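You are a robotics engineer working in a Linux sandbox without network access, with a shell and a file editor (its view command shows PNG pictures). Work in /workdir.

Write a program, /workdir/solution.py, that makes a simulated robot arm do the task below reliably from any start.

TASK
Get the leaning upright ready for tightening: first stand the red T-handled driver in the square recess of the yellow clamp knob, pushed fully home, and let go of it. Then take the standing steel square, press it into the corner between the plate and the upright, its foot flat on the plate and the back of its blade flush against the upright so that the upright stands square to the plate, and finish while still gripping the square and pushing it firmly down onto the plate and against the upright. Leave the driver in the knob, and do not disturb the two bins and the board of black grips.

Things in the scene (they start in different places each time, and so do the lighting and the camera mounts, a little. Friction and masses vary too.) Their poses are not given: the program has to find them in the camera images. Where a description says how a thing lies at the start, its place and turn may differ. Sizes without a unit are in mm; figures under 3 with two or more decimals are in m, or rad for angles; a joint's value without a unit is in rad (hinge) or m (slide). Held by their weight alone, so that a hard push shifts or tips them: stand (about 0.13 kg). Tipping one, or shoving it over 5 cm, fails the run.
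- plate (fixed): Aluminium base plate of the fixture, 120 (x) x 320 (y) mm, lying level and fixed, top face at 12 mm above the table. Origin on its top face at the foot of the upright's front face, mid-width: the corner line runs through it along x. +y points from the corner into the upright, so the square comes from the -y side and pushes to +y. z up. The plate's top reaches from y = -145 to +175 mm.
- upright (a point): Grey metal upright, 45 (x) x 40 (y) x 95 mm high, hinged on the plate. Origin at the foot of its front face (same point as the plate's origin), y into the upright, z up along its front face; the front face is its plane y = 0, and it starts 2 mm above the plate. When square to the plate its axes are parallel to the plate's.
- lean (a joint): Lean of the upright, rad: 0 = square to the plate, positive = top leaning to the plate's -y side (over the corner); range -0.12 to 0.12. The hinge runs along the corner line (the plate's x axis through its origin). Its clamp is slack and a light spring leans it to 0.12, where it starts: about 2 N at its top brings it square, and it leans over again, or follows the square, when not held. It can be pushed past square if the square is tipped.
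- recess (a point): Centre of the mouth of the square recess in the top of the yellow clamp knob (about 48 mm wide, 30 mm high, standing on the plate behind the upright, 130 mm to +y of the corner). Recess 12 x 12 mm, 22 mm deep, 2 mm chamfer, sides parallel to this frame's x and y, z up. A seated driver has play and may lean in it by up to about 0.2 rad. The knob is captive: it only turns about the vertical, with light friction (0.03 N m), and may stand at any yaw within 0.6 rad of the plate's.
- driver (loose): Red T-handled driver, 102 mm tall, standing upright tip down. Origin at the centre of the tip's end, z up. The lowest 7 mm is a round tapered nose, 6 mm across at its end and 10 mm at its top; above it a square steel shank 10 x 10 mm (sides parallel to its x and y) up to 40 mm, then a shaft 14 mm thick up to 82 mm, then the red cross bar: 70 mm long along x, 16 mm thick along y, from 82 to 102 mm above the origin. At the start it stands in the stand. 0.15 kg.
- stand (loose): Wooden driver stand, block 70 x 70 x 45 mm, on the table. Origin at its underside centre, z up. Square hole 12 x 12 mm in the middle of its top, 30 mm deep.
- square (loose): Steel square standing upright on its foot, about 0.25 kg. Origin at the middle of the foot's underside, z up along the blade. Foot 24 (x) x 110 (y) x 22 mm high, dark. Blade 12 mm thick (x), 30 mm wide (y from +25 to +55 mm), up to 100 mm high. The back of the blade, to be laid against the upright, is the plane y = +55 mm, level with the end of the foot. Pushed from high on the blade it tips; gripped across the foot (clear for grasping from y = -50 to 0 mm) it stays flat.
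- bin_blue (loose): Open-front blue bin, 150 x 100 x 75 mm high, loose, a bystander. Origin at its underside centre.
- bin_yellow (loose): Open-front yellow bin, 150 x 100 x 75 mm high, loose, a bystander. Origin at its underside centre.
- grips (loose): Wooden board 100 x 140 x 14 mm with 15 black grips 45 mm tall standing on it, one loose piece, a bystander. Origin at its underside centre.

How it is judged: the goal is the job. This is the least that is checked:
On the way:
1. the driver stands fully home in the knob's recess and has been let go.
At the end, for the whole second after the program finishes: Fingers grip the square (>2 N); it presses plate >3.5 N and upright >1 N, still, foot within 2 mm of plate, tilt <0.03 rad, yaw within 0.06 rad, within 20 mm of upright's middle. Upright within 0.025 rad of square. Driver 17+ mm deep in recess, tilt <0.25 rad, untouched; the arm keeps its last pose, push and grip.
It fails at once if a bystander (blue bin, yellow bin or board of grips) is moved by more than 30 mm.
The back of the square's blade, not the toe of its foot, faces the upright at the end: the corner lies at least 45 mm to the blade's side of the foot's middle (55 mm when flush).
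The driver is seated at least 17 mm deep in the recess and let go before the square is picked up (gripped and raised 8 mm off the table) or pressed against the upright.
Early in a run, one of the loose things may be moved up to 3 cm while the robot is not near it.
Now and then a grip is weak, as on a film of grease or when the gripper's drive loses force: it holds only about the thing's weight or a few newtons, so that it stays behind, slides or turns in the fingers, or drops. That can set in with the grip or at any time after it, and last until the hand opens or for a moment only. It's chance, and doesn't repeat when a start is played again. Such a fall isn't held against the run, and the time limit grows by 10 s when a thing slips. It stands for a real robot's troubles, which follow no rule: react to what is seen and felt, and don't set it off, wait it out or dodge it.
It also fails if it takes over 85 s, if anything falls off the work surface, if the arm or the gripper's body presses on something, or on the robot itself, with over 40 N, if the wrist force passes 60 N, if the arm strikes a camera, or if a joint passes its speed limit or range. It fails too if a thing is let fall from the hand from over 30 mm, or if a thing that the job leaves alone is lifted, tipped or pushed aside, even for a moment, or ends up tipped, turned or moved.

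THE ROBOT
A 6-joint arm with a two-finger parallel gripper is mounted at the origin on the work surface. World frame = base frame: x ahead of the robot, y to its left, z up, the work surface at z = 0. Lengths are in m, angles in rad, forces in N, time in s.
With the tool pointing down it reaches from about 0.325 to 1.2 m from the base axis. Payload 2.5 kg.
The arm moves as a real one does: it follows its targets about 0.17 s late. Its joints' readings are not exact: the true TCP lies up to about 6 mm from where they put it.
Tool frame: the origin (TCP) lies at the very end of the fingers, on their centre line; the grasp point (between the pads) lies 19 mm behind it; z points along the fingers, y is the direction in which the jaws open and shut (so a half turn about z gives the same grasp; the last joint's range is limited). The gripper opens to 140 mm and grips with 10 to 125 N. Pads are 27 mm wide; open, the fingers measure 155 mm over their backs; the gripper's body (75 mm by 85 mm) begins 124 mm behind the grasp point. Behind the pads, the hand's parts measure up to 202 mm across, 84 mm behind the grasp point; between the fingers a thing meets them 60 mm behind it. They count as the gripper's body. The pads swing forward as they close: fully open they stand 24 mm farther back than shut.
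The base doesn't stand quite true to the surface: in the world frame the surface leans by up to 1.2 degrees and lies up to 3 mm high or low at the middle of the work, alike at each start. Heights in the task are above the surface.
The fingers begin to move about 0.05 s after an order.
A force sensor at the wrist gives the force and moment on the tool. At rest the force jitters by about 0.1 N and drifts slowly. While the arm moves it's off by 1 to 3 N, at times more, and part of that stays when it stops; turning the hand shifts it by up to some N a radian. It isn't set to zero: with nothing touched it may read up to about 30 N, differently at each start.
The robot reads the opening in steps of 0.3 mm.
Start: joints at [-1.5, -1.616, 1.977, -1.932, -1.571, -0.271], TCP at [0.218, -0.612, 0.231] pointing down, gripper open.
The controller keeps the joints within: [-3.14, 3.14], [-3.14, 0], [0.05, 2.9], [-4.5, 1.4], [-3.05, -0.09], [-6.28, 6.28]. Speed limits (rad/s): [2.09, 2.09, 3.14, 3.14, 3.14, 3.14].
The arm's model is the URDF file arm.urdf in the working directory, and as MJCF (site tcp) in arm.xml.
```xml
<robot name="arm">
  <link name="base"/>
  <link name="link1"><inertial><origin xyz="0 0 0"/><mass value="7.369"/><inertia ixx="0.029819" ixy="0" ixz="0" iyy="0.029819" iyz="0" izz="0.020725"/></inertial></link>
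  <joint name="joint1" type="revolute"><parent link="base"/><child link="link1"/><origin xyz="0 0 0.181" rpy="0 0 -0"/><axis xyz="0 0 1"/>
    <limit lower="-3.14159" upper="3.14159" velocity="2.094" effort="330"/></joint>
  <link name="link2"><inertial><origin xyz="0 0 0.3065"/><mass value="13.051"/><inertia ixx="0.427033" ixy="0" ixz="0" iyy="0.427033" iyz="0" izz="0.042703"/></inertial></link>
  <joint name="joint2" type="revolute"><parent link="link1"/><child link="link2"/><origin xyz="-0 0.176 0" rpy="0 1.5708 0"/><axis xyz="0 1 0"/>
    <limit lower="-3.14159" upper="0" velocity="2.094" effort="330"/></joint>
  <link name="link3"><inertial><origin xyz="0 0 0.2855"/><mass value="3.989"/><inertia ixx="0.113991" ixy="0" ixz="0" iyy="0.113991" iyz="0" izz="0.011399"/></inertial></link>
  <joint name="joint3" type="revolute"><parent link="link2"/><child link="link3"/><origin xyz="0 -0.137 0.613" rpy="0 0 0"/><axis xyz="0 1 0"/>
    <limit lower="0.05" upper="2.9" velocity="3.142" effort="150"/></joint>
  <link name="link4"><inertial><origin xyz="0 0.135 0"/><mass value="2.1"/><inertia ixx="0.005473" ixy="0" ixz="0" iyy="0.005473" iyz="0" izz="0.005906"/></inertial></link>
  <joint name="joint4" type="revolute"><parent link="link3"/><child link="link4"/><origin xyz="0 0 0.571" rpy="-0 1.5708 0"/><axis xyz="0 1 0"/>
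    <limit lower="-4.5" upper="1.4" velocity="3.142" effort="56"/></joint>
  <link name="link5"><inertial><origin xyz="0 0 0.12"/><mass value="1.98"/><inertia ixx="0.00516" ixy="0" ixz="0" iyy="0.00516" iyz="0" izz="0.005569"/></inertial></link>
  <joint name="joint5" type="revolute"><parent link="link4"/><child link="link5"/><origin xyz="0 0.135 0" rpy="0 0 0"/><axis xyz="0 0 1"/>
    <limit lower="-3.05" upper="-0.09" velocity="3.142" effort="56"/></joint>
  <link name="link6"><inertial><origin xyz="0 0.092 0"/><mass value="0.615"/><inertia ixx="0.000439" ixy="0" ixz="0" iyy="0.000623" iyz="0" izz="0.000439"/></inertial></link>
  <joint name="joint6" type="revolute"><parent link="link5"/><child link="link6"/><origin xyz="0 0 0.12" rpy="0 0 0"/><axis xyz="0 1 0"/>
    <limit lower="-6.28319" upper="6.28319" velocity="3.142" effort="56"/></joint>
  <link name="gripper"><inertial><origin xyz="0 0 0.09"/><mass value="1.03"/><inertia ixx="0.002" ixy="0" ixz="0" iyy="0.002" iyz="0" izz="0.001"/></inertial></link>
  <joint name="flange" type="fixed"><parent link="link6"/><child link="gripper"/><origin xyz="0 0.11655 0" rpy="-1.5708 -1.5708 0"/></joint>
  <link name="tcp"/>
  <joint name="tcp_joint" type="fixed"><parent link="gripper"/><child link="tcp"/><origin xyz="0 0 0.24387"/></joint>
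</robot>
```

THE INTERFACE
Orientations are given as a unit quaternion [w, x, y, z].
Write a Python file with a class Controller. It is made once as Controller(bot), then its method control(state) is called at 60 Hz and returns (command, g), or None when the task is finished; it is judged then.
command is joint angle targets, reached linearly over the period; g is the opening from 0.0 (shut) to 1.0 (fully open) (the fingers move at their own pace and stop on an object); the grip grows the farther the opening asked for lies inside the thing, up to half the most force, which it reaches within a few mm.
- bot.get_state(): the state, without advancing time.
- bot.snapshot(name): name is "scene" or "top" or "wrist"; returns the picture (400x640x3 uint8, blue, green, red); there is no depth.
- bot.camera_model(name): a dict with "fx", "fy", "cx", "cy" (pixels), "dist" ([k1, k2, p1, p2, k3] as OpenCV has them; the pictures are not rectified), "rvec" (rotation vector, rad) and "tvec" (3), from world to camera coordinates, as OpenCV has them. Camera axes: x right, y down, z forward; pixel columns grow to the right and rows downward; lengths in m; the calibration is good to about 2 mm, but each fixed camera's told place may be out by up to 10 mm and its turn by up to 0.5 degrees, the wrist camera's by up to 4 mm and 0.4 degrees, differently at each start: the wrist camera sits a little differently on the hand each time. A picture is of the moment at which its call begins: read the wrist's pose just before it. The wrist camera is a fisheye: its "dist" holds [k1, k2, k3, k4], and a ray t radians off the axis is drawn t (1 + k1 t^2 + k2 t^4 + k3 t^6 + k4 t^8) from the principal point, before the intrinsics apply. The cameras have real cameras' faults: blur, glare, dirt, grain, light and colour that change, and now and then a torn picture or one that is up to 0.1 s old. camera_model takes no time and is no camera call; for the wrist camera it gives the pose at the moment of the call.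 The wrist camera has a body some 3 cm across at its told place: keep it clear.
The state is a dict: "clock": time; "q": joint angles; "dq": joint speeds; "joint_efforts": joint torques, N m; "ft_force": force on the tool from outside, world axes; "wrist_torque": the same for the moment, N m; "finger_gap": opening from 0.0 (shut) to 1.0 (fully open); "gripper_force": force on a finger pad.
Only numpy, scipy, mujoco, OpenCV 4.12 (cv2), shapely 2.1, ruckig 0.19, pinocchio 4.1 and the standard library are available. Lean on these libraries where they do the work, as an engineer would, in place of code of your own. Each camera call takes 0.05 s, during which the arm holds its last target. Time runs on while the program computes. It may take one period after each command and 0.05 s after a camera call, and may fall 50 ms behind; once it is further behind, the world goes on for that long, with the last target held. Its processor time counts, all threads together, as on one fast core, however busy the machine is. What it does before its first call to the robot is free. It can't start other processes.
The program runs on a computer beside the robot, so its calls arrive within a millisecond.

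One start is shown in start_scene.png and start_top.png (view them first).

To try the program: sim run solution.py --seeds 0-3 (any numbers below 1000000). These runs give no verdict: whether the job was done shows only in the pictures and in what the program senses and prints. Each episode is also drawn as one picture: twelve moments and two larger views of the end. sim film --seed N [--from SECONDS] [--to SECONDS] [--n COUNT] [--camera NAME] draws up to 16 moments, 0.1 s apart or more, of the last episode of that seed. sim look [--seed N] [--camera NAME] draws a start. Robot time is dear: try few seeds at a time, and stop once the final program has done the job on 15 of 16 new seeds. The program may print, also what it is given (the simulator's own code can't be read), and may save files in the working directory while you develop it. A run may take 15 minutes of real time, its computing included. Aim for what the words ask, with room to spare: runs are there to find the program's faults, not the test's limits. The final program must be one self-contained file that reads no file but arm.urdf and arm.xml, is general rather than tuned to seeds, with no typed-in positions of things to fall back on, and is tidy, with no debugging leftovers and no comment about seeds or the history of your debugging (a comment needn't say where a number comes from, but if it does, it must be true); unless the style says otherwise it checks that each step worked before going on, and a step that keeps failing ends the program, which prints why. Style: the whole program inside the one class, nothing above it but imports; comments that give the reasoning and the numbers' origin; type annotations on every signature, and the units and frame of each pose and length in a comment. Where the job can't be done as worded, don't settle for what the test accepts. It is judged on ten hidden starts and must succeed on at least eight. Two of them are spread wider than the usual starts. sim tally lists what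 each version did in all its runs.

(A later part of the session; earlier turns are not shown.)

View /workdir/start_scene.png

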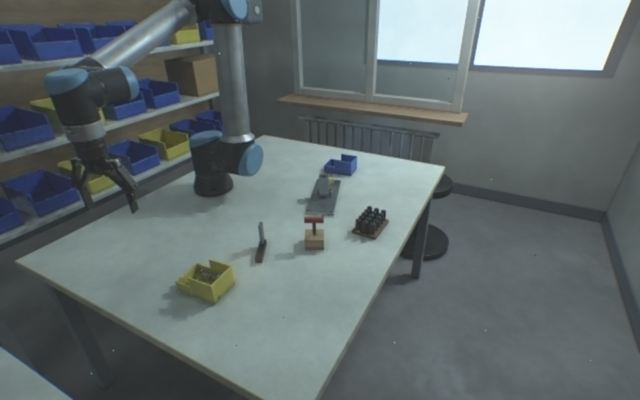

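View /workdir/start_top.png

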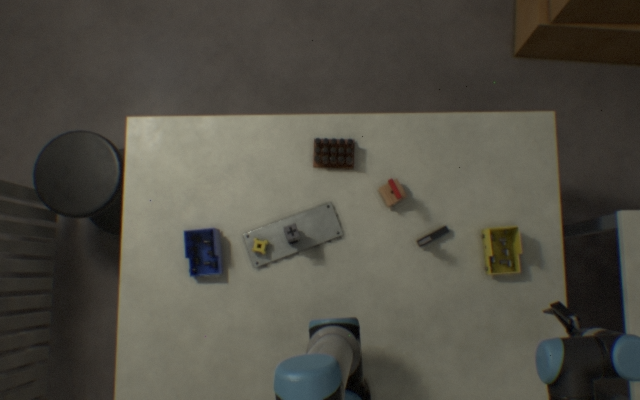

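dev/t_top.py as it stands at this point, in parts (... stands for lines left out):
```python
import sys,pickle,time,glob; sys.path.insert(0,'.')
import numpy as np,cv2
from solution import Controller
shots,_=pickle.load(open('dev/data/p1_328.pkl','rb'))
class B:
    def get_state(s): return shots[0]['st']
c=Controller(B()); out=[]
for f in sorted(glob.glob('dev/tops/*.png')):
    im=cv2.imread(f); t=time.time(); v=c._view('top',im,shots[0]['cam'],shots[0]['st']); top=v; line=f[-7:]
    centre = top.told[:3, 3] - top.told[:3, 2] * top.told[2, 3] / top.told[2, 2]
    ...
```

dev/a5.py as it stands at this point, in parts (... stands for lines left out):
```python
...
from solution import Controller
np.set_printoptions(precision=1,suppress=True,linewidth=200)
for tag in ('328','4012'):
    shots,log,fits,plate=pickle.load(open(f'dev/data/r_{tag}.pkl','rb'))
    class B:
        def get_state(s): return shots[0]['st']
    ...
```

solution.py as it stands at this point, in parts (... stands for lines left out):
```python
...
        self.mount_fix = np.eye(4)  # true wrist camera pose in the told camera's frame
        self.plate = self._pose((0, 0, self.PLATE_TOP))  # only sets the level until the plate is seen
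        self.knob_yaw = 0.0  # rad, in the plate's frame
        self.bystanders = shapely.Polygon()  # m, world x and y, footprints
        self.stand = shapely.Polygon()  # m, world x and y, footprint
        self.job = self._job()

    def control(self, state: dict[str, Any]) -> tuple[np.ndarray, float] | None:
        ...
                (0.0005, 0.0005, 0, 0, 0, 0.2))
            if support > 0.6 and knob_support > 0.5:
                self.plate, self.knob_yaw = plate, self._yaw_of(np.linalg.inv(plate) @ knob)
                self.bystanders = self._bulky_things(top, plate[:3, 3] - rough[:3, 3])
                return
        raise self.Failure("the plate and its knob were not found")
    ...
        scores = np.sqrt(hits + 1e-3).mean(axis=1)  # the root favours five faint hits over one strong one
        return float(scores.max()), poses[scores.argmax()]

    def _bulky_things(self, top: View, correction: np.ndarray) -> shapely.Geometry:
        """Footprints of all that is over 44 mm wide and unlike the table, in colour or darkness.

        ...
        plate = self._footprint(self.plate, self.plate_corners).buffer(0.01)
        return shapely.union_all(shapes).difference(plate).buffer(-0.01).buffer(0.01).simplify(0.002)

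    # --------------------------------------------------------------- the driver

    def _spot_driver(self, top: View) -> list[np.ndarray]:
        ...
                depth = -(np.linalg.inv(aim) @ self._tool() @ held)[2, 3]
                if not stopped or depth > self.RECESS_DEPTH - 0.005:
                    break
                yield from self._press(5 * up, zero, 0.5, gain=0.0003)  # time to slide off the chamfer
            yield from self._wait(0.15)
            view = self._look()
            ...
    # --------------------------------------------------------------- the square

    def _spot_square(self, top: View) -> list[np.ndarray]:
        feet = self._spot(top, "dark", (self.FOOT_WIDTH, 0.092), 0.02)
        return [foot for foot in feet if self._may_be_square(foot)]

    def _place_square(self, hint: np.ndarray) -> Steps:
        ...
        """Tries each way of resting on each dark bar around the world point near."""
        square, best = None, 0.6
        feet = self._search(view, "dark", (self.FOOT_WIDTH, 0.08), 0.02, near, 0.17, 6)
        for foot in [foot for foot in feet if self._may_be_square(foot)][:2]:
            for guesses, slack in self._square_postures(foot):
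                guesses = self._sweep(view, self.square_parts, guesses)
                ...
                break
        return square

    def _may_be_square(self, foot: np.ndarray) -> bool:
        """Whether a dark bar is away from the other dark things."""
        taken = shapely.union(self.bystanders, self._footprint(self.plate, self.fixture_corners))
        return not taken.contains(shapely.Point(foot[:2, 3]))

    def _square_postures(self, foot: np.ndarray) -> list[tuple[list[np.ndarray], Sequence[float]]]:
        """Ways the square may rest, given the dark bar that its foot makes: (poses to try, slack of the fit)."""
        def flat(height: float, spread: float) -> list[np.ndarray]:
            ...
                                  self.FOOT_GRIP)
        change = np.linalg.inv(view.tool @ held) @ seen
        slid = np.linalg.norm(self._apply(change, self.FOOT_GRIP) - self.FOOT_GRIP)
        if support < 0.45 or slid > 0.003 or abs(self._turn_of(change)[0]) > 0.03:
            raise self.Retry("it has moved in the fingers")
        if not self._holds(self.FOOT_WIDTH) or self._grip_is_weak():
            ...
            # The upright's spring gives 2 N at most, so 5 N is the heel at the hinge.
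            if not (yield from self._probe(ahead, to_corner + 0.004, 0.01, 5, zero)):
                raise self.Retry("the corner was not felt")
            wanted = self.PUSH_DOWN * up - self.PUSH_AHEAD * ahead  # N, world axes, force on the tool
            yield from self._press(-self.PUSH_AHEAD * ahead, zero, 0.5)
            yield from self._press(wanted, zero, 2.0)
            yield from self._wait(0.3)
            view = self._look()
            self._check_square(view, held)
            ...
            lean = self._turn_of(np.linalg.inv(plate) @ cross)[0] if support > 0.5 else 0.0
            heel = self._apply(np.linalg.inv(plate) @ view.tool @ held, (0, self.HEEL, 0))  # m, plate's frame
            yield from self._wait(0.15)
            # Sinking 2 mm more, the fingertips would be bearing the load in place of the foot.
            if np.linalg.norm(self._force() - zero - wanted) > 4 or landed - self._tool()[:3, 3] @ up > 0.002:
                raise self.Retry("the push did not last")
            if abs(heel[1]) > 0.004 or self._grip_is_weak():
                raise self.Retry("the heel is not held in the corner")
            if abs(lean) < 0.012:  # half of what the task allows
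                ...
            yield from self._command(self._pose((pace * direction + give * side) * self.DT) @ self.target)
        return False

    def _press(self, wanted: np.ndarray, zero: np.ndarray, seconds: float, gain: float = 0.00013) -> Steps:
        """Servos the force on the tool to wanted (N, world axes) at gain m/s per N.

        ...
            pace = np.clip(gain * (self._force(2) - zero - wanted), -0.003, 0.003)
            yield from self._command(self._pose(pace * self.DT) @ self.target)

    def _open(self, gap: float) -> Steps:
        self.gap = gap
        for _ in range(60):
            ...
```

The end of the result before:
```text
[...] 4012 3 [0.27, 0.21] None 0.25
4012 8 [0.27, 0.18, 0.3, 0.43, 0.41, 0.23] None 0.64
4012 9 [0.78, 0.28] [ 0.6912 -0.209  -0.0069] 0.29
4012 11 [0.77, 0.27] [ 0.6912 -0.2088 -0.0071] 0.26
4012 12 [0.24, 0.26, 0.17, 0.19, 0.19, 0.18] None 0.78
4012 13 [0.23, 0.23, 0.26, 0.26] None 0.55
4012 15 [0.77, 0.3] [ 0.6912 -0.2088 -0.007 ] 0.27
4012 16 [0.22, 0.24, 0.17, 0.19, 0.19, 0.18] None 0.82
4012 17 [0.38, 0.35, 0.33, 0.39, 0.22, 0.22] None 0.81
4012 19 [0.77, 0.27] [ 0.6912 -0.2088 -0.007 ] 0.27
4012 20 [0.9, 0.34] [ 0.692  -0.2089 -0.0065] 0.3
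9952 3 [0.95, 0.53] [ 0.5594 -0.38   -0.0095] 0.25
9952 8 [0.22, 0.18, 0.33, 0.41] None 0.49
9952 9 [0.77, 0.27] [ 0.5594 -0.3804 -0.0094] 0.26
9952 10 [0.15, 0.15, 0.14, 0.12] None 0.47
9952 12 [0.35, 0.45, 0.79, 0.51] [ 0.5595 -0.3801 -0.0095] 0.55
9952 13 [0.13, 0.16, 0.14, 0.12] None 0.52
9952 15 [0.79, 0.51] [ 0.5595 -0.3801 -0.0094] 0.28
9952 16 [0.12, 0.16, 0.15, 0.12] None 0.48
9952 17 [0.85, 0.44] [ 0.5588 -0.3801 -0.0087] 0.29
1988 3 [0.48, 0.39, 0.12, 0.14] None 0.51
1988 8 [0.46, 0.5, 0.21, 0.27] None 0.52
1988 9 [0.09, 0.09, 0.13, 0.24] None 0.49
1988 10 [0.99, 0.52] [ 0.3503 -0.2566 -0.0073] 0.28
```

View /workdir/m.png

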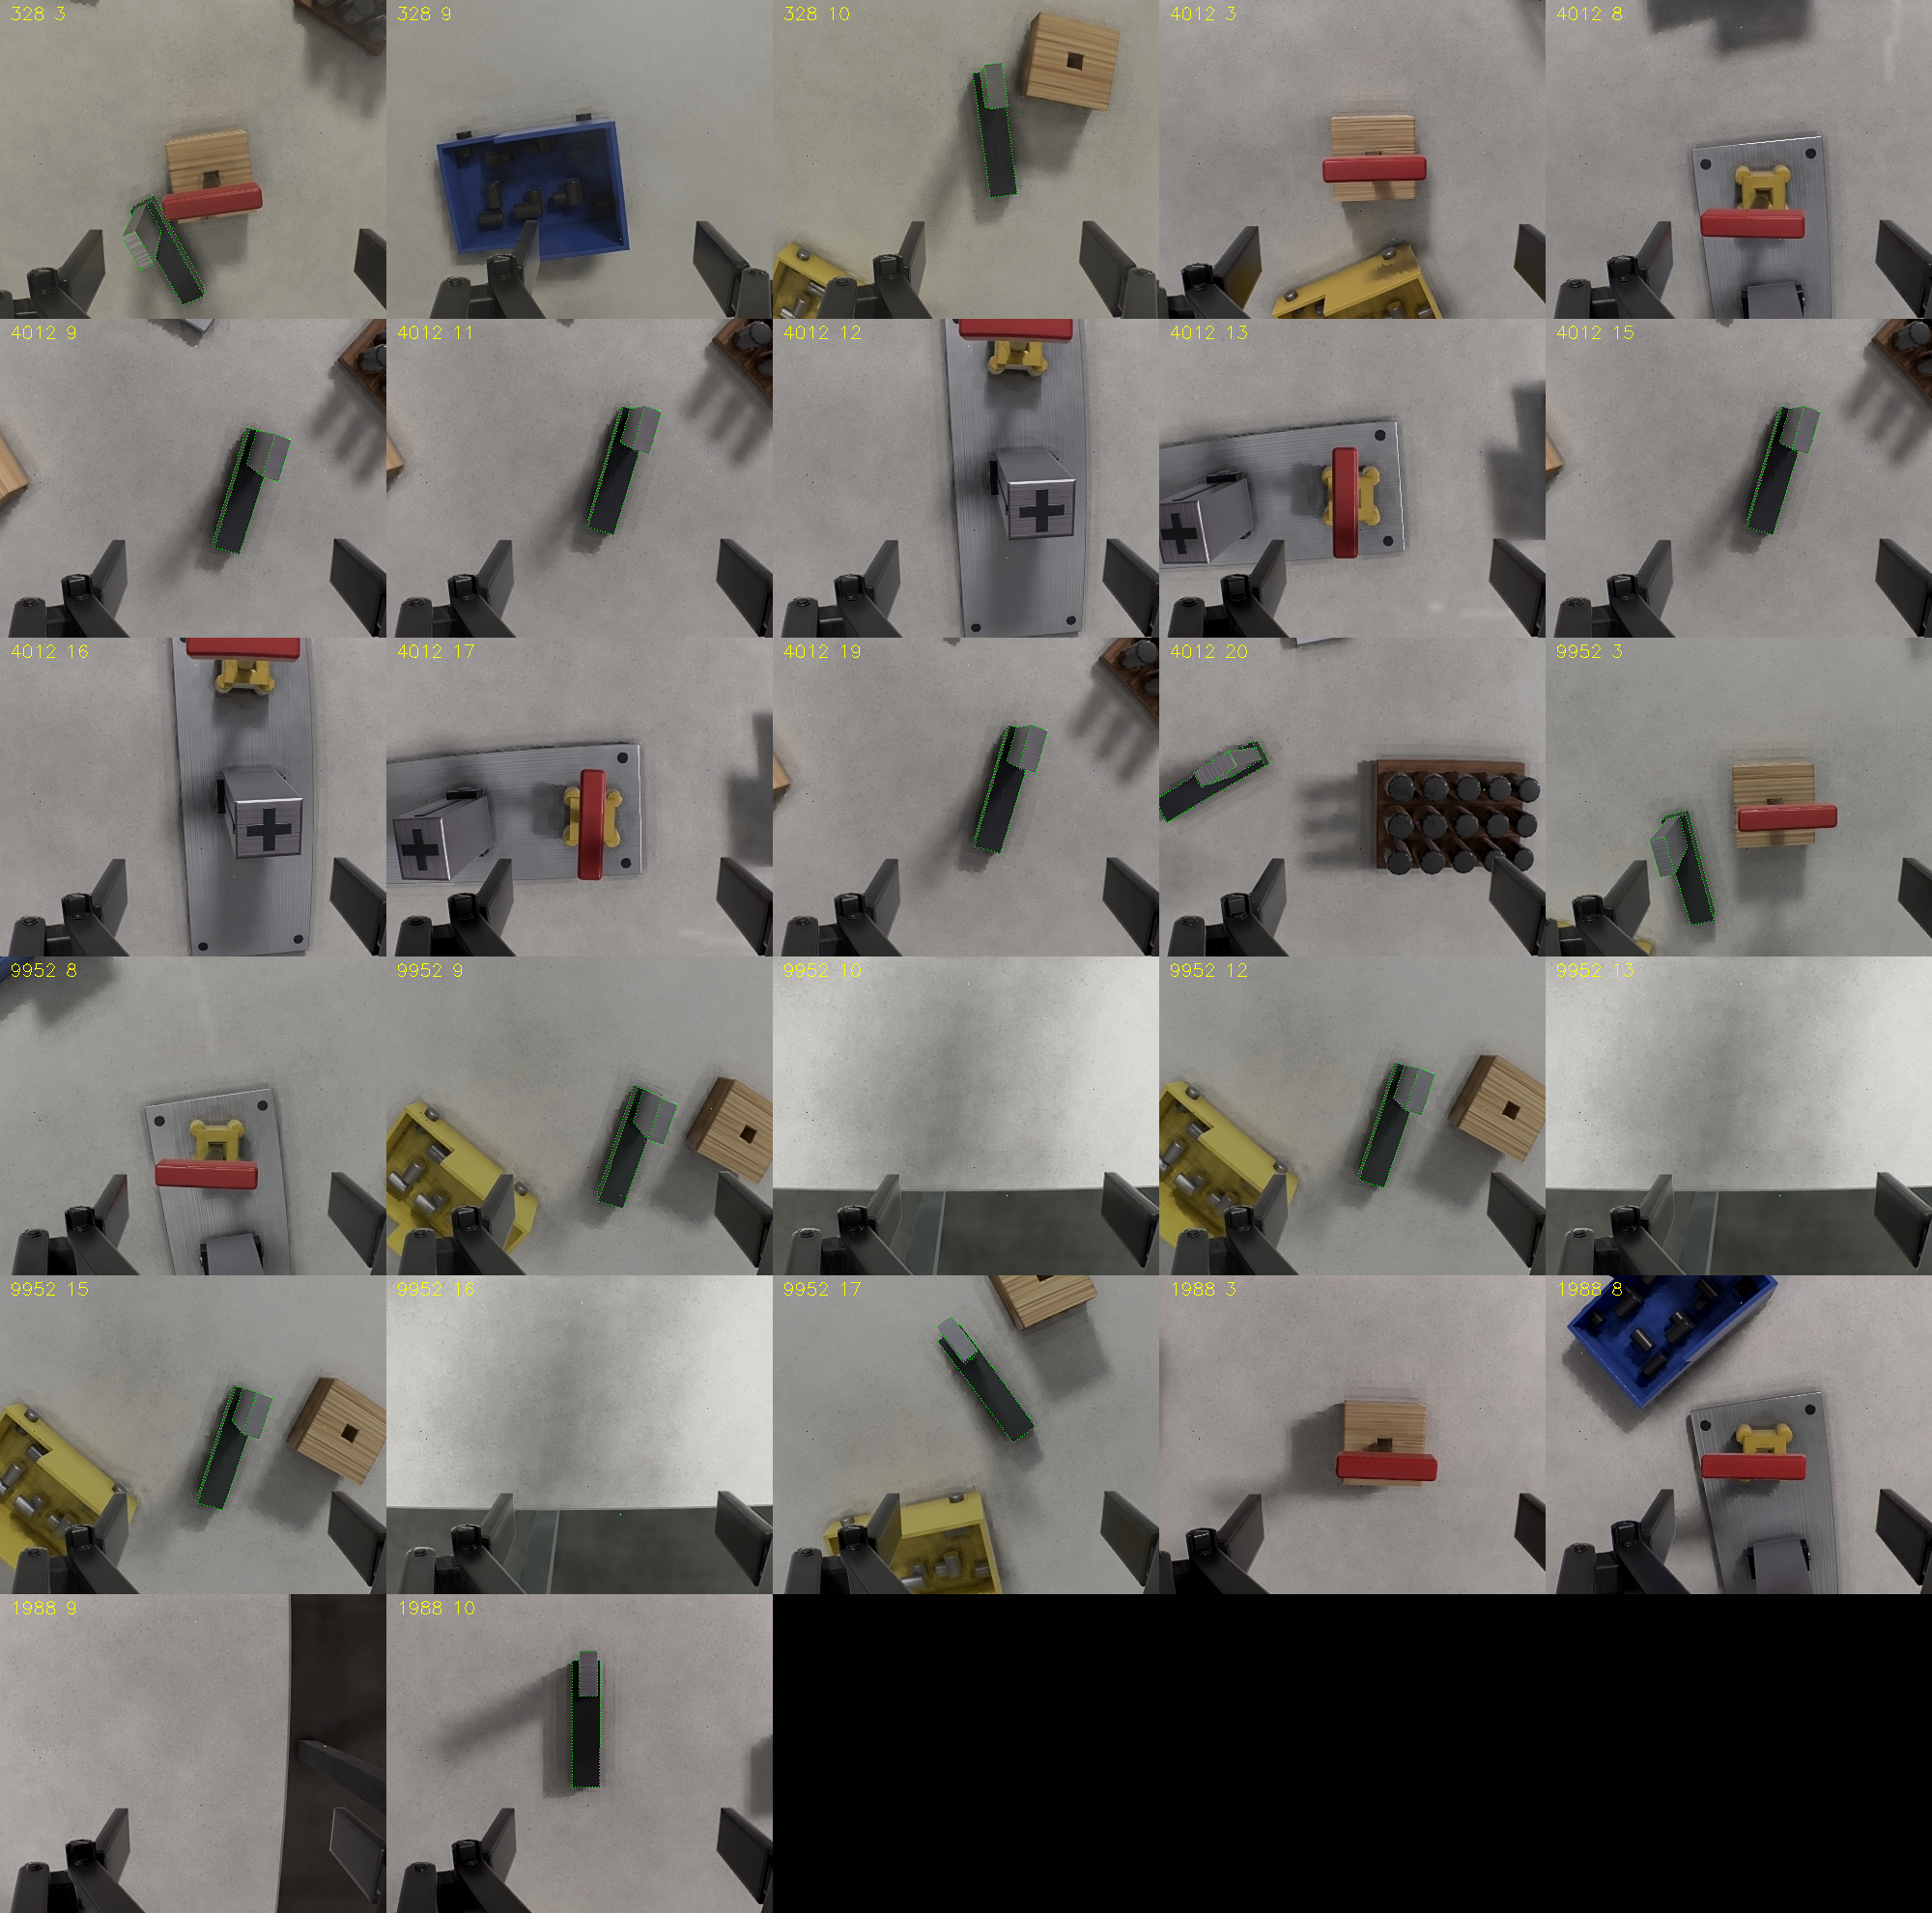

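```bash
cd /workdir; python3 - <<'E'
s=open('solution.py').read()
def rep(a,b):
    global s
    assert s.count(a)==1,(s.count(a),a); s=s.replace(a,b)
rep('''        feet = self._spot(top, "dark", (self.FOOT_WIDTH, 0.092), 0.02)
        return [foot for foot in feet if self._may_be_square(foot)]''','''        return sorted(self._spot(top, "dark", (self.FOOT_WIDTH, 0.092), 0.02), key=self._is_taken)''')
rep("[foot for foot in feet if self._may_be_square(foot)][:2]","sorted(feet, key=self._is_taken)[:2]")
a=s.index("    def _may_be_square("); b=s.index("    def _square_postures(")
s=s[:a]+'''    def _is_taken(self, foot: np.ndarray) -> bool:
        """Whether a dark bar lies on something else or beyond the table, and so is unlikely to be the square."""
        taken = shapely.union(self.bystanders, self._footprint(self.plate, self.fixture_corners))
        return not self.table.buffer(-0.03).difference(taken).contains(shapely.Point(foot[:2, 3]))

'''+s[b:]
rep("self.bystanders = self._bulky_things(top, plate[:3, 3] - rough[:3, 3])","self._map_table(top, plate[:3, 3] - rough[:3, 3])")
a=s.index("    def _bulky_things("); b=s.index("    # --------------------------------------------------------------- the driver")
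s=s[:a]+'''    def _map_table(self, top: View, correction: np.ndarray) -> None:
        """Outlines the table and the bulky things on it. correction (m, world) is the top camera's error at the plate."""
        cell, frame = 0.004, self._level(self.plate[:3, 3], 0, 0.03)

        def areas(mask: np.ndarray) -> list[shapely.Geometry]:
            # Only what is 48 mm wide remains, so the square drops out.
            mask = cv2.morphologyEx(mask.astype(np.uint8), cv2.MORPH_CLOSE, self._disc(3))
            rings = cv2.findContours(cv2.morphologyEx(mask, cv2.MORPH_OPEN, self._disc(12)),
                                     cv2.RETR_EXTERNAL, cv2.CHAIN_APPROX_SIMPLE)[0]
            return [shapely.Polygon((ring[:, 0] - len(mask) // 2) * cell + frame[:2, 3] + correction[:2]).buffer(0)
                    for ring in rings if len(ring) > 3]

        # The table is the largest area with half the brightest grey's light or more.
        bright = areas(self._flatten(top, top.cues["dark"], frame, 0.9, cell) < -1.5)
        self.table = bright[int(np.argmax(shapely.area(bright)))].convex_hull
        # Things differ from the table around them in colour, or are darker than a shadow makes it.
        small = cv2.resize(top.image, None, fx=0.25, fy=0.25, interpolation=cv2.INTER_AREA)
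        around = cv2.resize(cv2.medianBlur(small, 31), top.image.shape[1::-1]).astype(np.float32)
        ratio = (cv2.GaussianBlur(top.image.astype(np.float32), (0, 0), 1) + 8) / (around + 8)
        odd = np.maximum(np.ptp(ratio, axis=2) / ratio.mean(axis=2) / 0.15, (1 - ratio.mean(axis=2)) / 0.4)
        things = shapely.union_all(areas(self._flatten(top, odd, frame, 0.9, cell) > 1))
        plate = self._footprint(self.plate, self.plate_corners).buffer(0.01)
        self.bystanders = things.difference(plate).buffer(-0.01).buffer(0.01).simplify(0.002)

'''+s[b:]
rep('''        self.bystanders = shapely.Polygon()  # m, world x and y, footprints
        self.stand = shapely.Polygon()  # m, world x and y, footprint
''','''        self.table = self.bystanders = self.stand = shapely.Polygon()  # m, footprints in world x and y
''')
rep("slid > 0.003 or abs(self._turn_of(change)[0]) > 0.03","slid > 0.0035 or abs(self._turn_of(change)[0]) > 0.045")
a=s.index("    def _press(self"); b=s.index("    def _open(")
s=s[:a]+'''    def _press(self, wanted: np.ndarray, zero: np.ndarray, seconds: float) -> Steps:
        """Servos the force on the tool until it is within 1.2 N of wanted (N, world axes), or the time is up.

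        The arm yields by about 1 mm to 22 N downwards, so 0.2 mm/s per N closes the loop just slower than its lag.
        """
        for _ in range(round(seconds / self.DT)):
            if np.linalg.norm(self._force() - zero - wanted) < 1.2:
                return
            pace = np.clip(0.0002 * (self._force(2) - zero - wanted), -0.003, 0.003)
            yield from self._command(self._pose(pace * self.DT) @ self.target)

'''+s[b:]
rep("yield from self._press(5 * up, zero, 0.5, gain=0.0003)","yield from self._press(7 * up, zero, 0.7)")
rep('''            wanted = self.PUSH_DOWN * up - self.PUSH_AHEAD * ahead  # N, world axes, force on the tool
            yield from self._press(-self.PUSH_AHEAD * ahead, zero, 0.5)
            yield from self._press(wanted, zero, 2.0)
''','''            yield from self._press(-self.PUSH_AHEAD * ahead, zero, 0.6)
            yield from self._press(self.PUSH_DOWN * up - self.PUSH_AHEAD * ahead, zero, 3.0)
''')
rep('''            # Sinking 2 mm more, the fingertips would be bearing the load in place of the foot.
            if np.linalg.norm(self._force() - zero - wanted) > 4 or landed - self._tool()[:3, 3] @ up > 0.002:
                raise self.Retry("the push did not last")
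''','''            force = self._force() - zero
            if force @ up < 0.7 * self.PUSH_DOWN or -force @ ahead < 0.7 * self.PUSH_AHEAD:
                raise self.Retry("the push did not last")
            if landed - self._tool()[:3, 3] @ up > 0.002:  # the fingertips may be bearing the load
                raise self.Retry("the fingers slid down the foot")
''')
open('solution.py','w').write(s)
E
cat > dev/t_top.py <<'E'
import sys,pickle,time,glob; sys.path.insert(0,'.')
import numpy as np,cv2,shapely
from solution import Controller
shots,_=pickle.load(open('dev/data/p1_328.pkl','rb'))
class B:
    def get_state(s): return shots[0]['st']
out=[]
for f in sorted(glob.glob('dev/tops/*.png')):
    c=Controller(B()); im=cv2.imread(f); top=c._view('top',im.copy(),shots[0]['cam'],shots[0]['st'])
    c.plate=c._plate_about(top,c._spot(top,'yellow',(.04,.04),.04)[0])[1]; c._map_table(top,np.zeros(3))
    def draw(xy,col): cv2.polylines(im,[c._project(top,np.c_[xy,np.full(len(xy),.03)]).round().astype(np.int32)],True,col)
    draw(np.array(c.table.exterior.coords),(255,0,0))
    for g in shapely.get_parts(c.bystanders): draw(np.array(g.exterior.coords),(0,255,255))
    draw(c._apply(c._spot_square(top)[0],[[.02,.06,0],[.02,-.06,0],[-.02,-.06,0],[-.02,.06,0]])[:,:2],(0,255,0))
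    draw(c._apply(c._spot_driver(top)[0],[[.04,.01,0],[.04,-.01,0],[-.04,-.01,0],[-.04,.01,0]])[:,:2],(0,0,255))
    out.append(cv2.resize(im[90:400,90:610],None,fx=.75,fy=.75,interpolation=cv2.INTER_AREA))
cv2.imwrite('m.png',np.vstack([np.hstack(out[i:i+5]) for i in range(0,40,5)]))
E
python3 dev/t_top.py
cat > dev/a7.py <<'E'
import sys,pickle,glob; sys.path.insert(0,'.')
import numpy as np,cv2
from solution import Controller
np.set_printoptions(precision=1,suppress=True,linewidth=200)
for W,H in ((7.3,10),(7.5,10),(7.7,10),(7.9,10)):
  for tag in ('1988','4012','9952'):
    shots,log,fits,plate=pickle.load(open(f'dev/data/r_{tag}.pkl','rb'))
    class B:
        def get_state(s): return shots[0]['st']
    c=Controller(B()); c.mount_fix=fits[-1]['mount']; c.plate=plate
    bar=np.vstack([c._box(np.array([-34.5,-W,92-H])+2*k,np.array([34.5,W,92+H])-2*k) for k in 1-np.eye(3)]); c.driver_parts[0]=c.Part(bar,'red',3)
    V=lambda i:c._view('wrist',shots[i]['im'],shots[i]['cam'],shots[i]['st'])
    v=V(4); f=[f for f in fits if f['idx']==4][0]
    p,sup=c._fit(v,c.driver_parts[:2],[f['guess']],(0.002, 0.002, 0.0003, 0.01, 0.02, 0.03),c.BAR); held=np.linalg.inv(v.tool)@p; o=[]
    for i in (5,6,7):
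        c.state=shots[i]['st']; v=V(i); h2=c._driver_in_hand(v,held); o.append((c._apply(h2,c.BAR)-c._apply(held,c.BAR))*1e3); held=h2
    print(W,tag,*o,'h %.1f'%(c._height((v.tool@held)[:3,3])*1e3))
E
python3 dev/a7.py
```

View /workdir/m.png

```text
7.3 1988 [ 0.4  0.2 -1.3] [ 0.3 -0.4 -0.4] [ 0.2  0.  -0.7] h 22.7
7.3 4012 [ 0.7 -0.1 -1.9] [ 0.5  0.1 -1. ] [ 0.2 -0.4 -0.4] h 23.3
7.3 9952 [ 0.5 -0.2 -1.7] [ 0.3  0.2 -0.8] [ 0.3 -0.1 -1. ] h 23.9
7.5 1988 [ 0.2  0.2 -0.6] [ 0.2 -0.2 -0.3] [ 0.2 -0.1 -0.5] h 21.7
7.5 4012 [ 0.3  0.1 -0.9] [ 0.2  0.  -0.4] [ 0.  -0.2 -0.1] h 21.4
7.5 9952 [ 0.1 -0.  -0.6] [0.1 0.2 0. ] [ 0.2 -0.1 -0.6] h 21.6
7.7 1988 [0.  0.1 0.1] [-0.  -0.1  0.2] [-0.  -0.  -0.1] h 20.1
7.7 4012 [ 0.1  0.2 -0.2] [-0.1  0.1  0.5] [ 0.   0.  -0.2] h 19.8
7.7 9952 [-0.1  0.   0.2] [-0.2  0.2  0.6] [-0.1 -0.   0.1] h 19.4
7.9 1988 [-0.2  0.1  0.7] [-0.2  0.   0.8] [-0.1 -0.   0.2] h 18.5
7.9 4012 [-0.2  0.2  0.5] [-0.3  0.1  0.9] [-0.2  0.   0.3] h 18.1
7.9 9952 [-0.3  0.   0.8] [-0.3  0.1  1. ] [-0.4  0.   0.9] h 17.6
```

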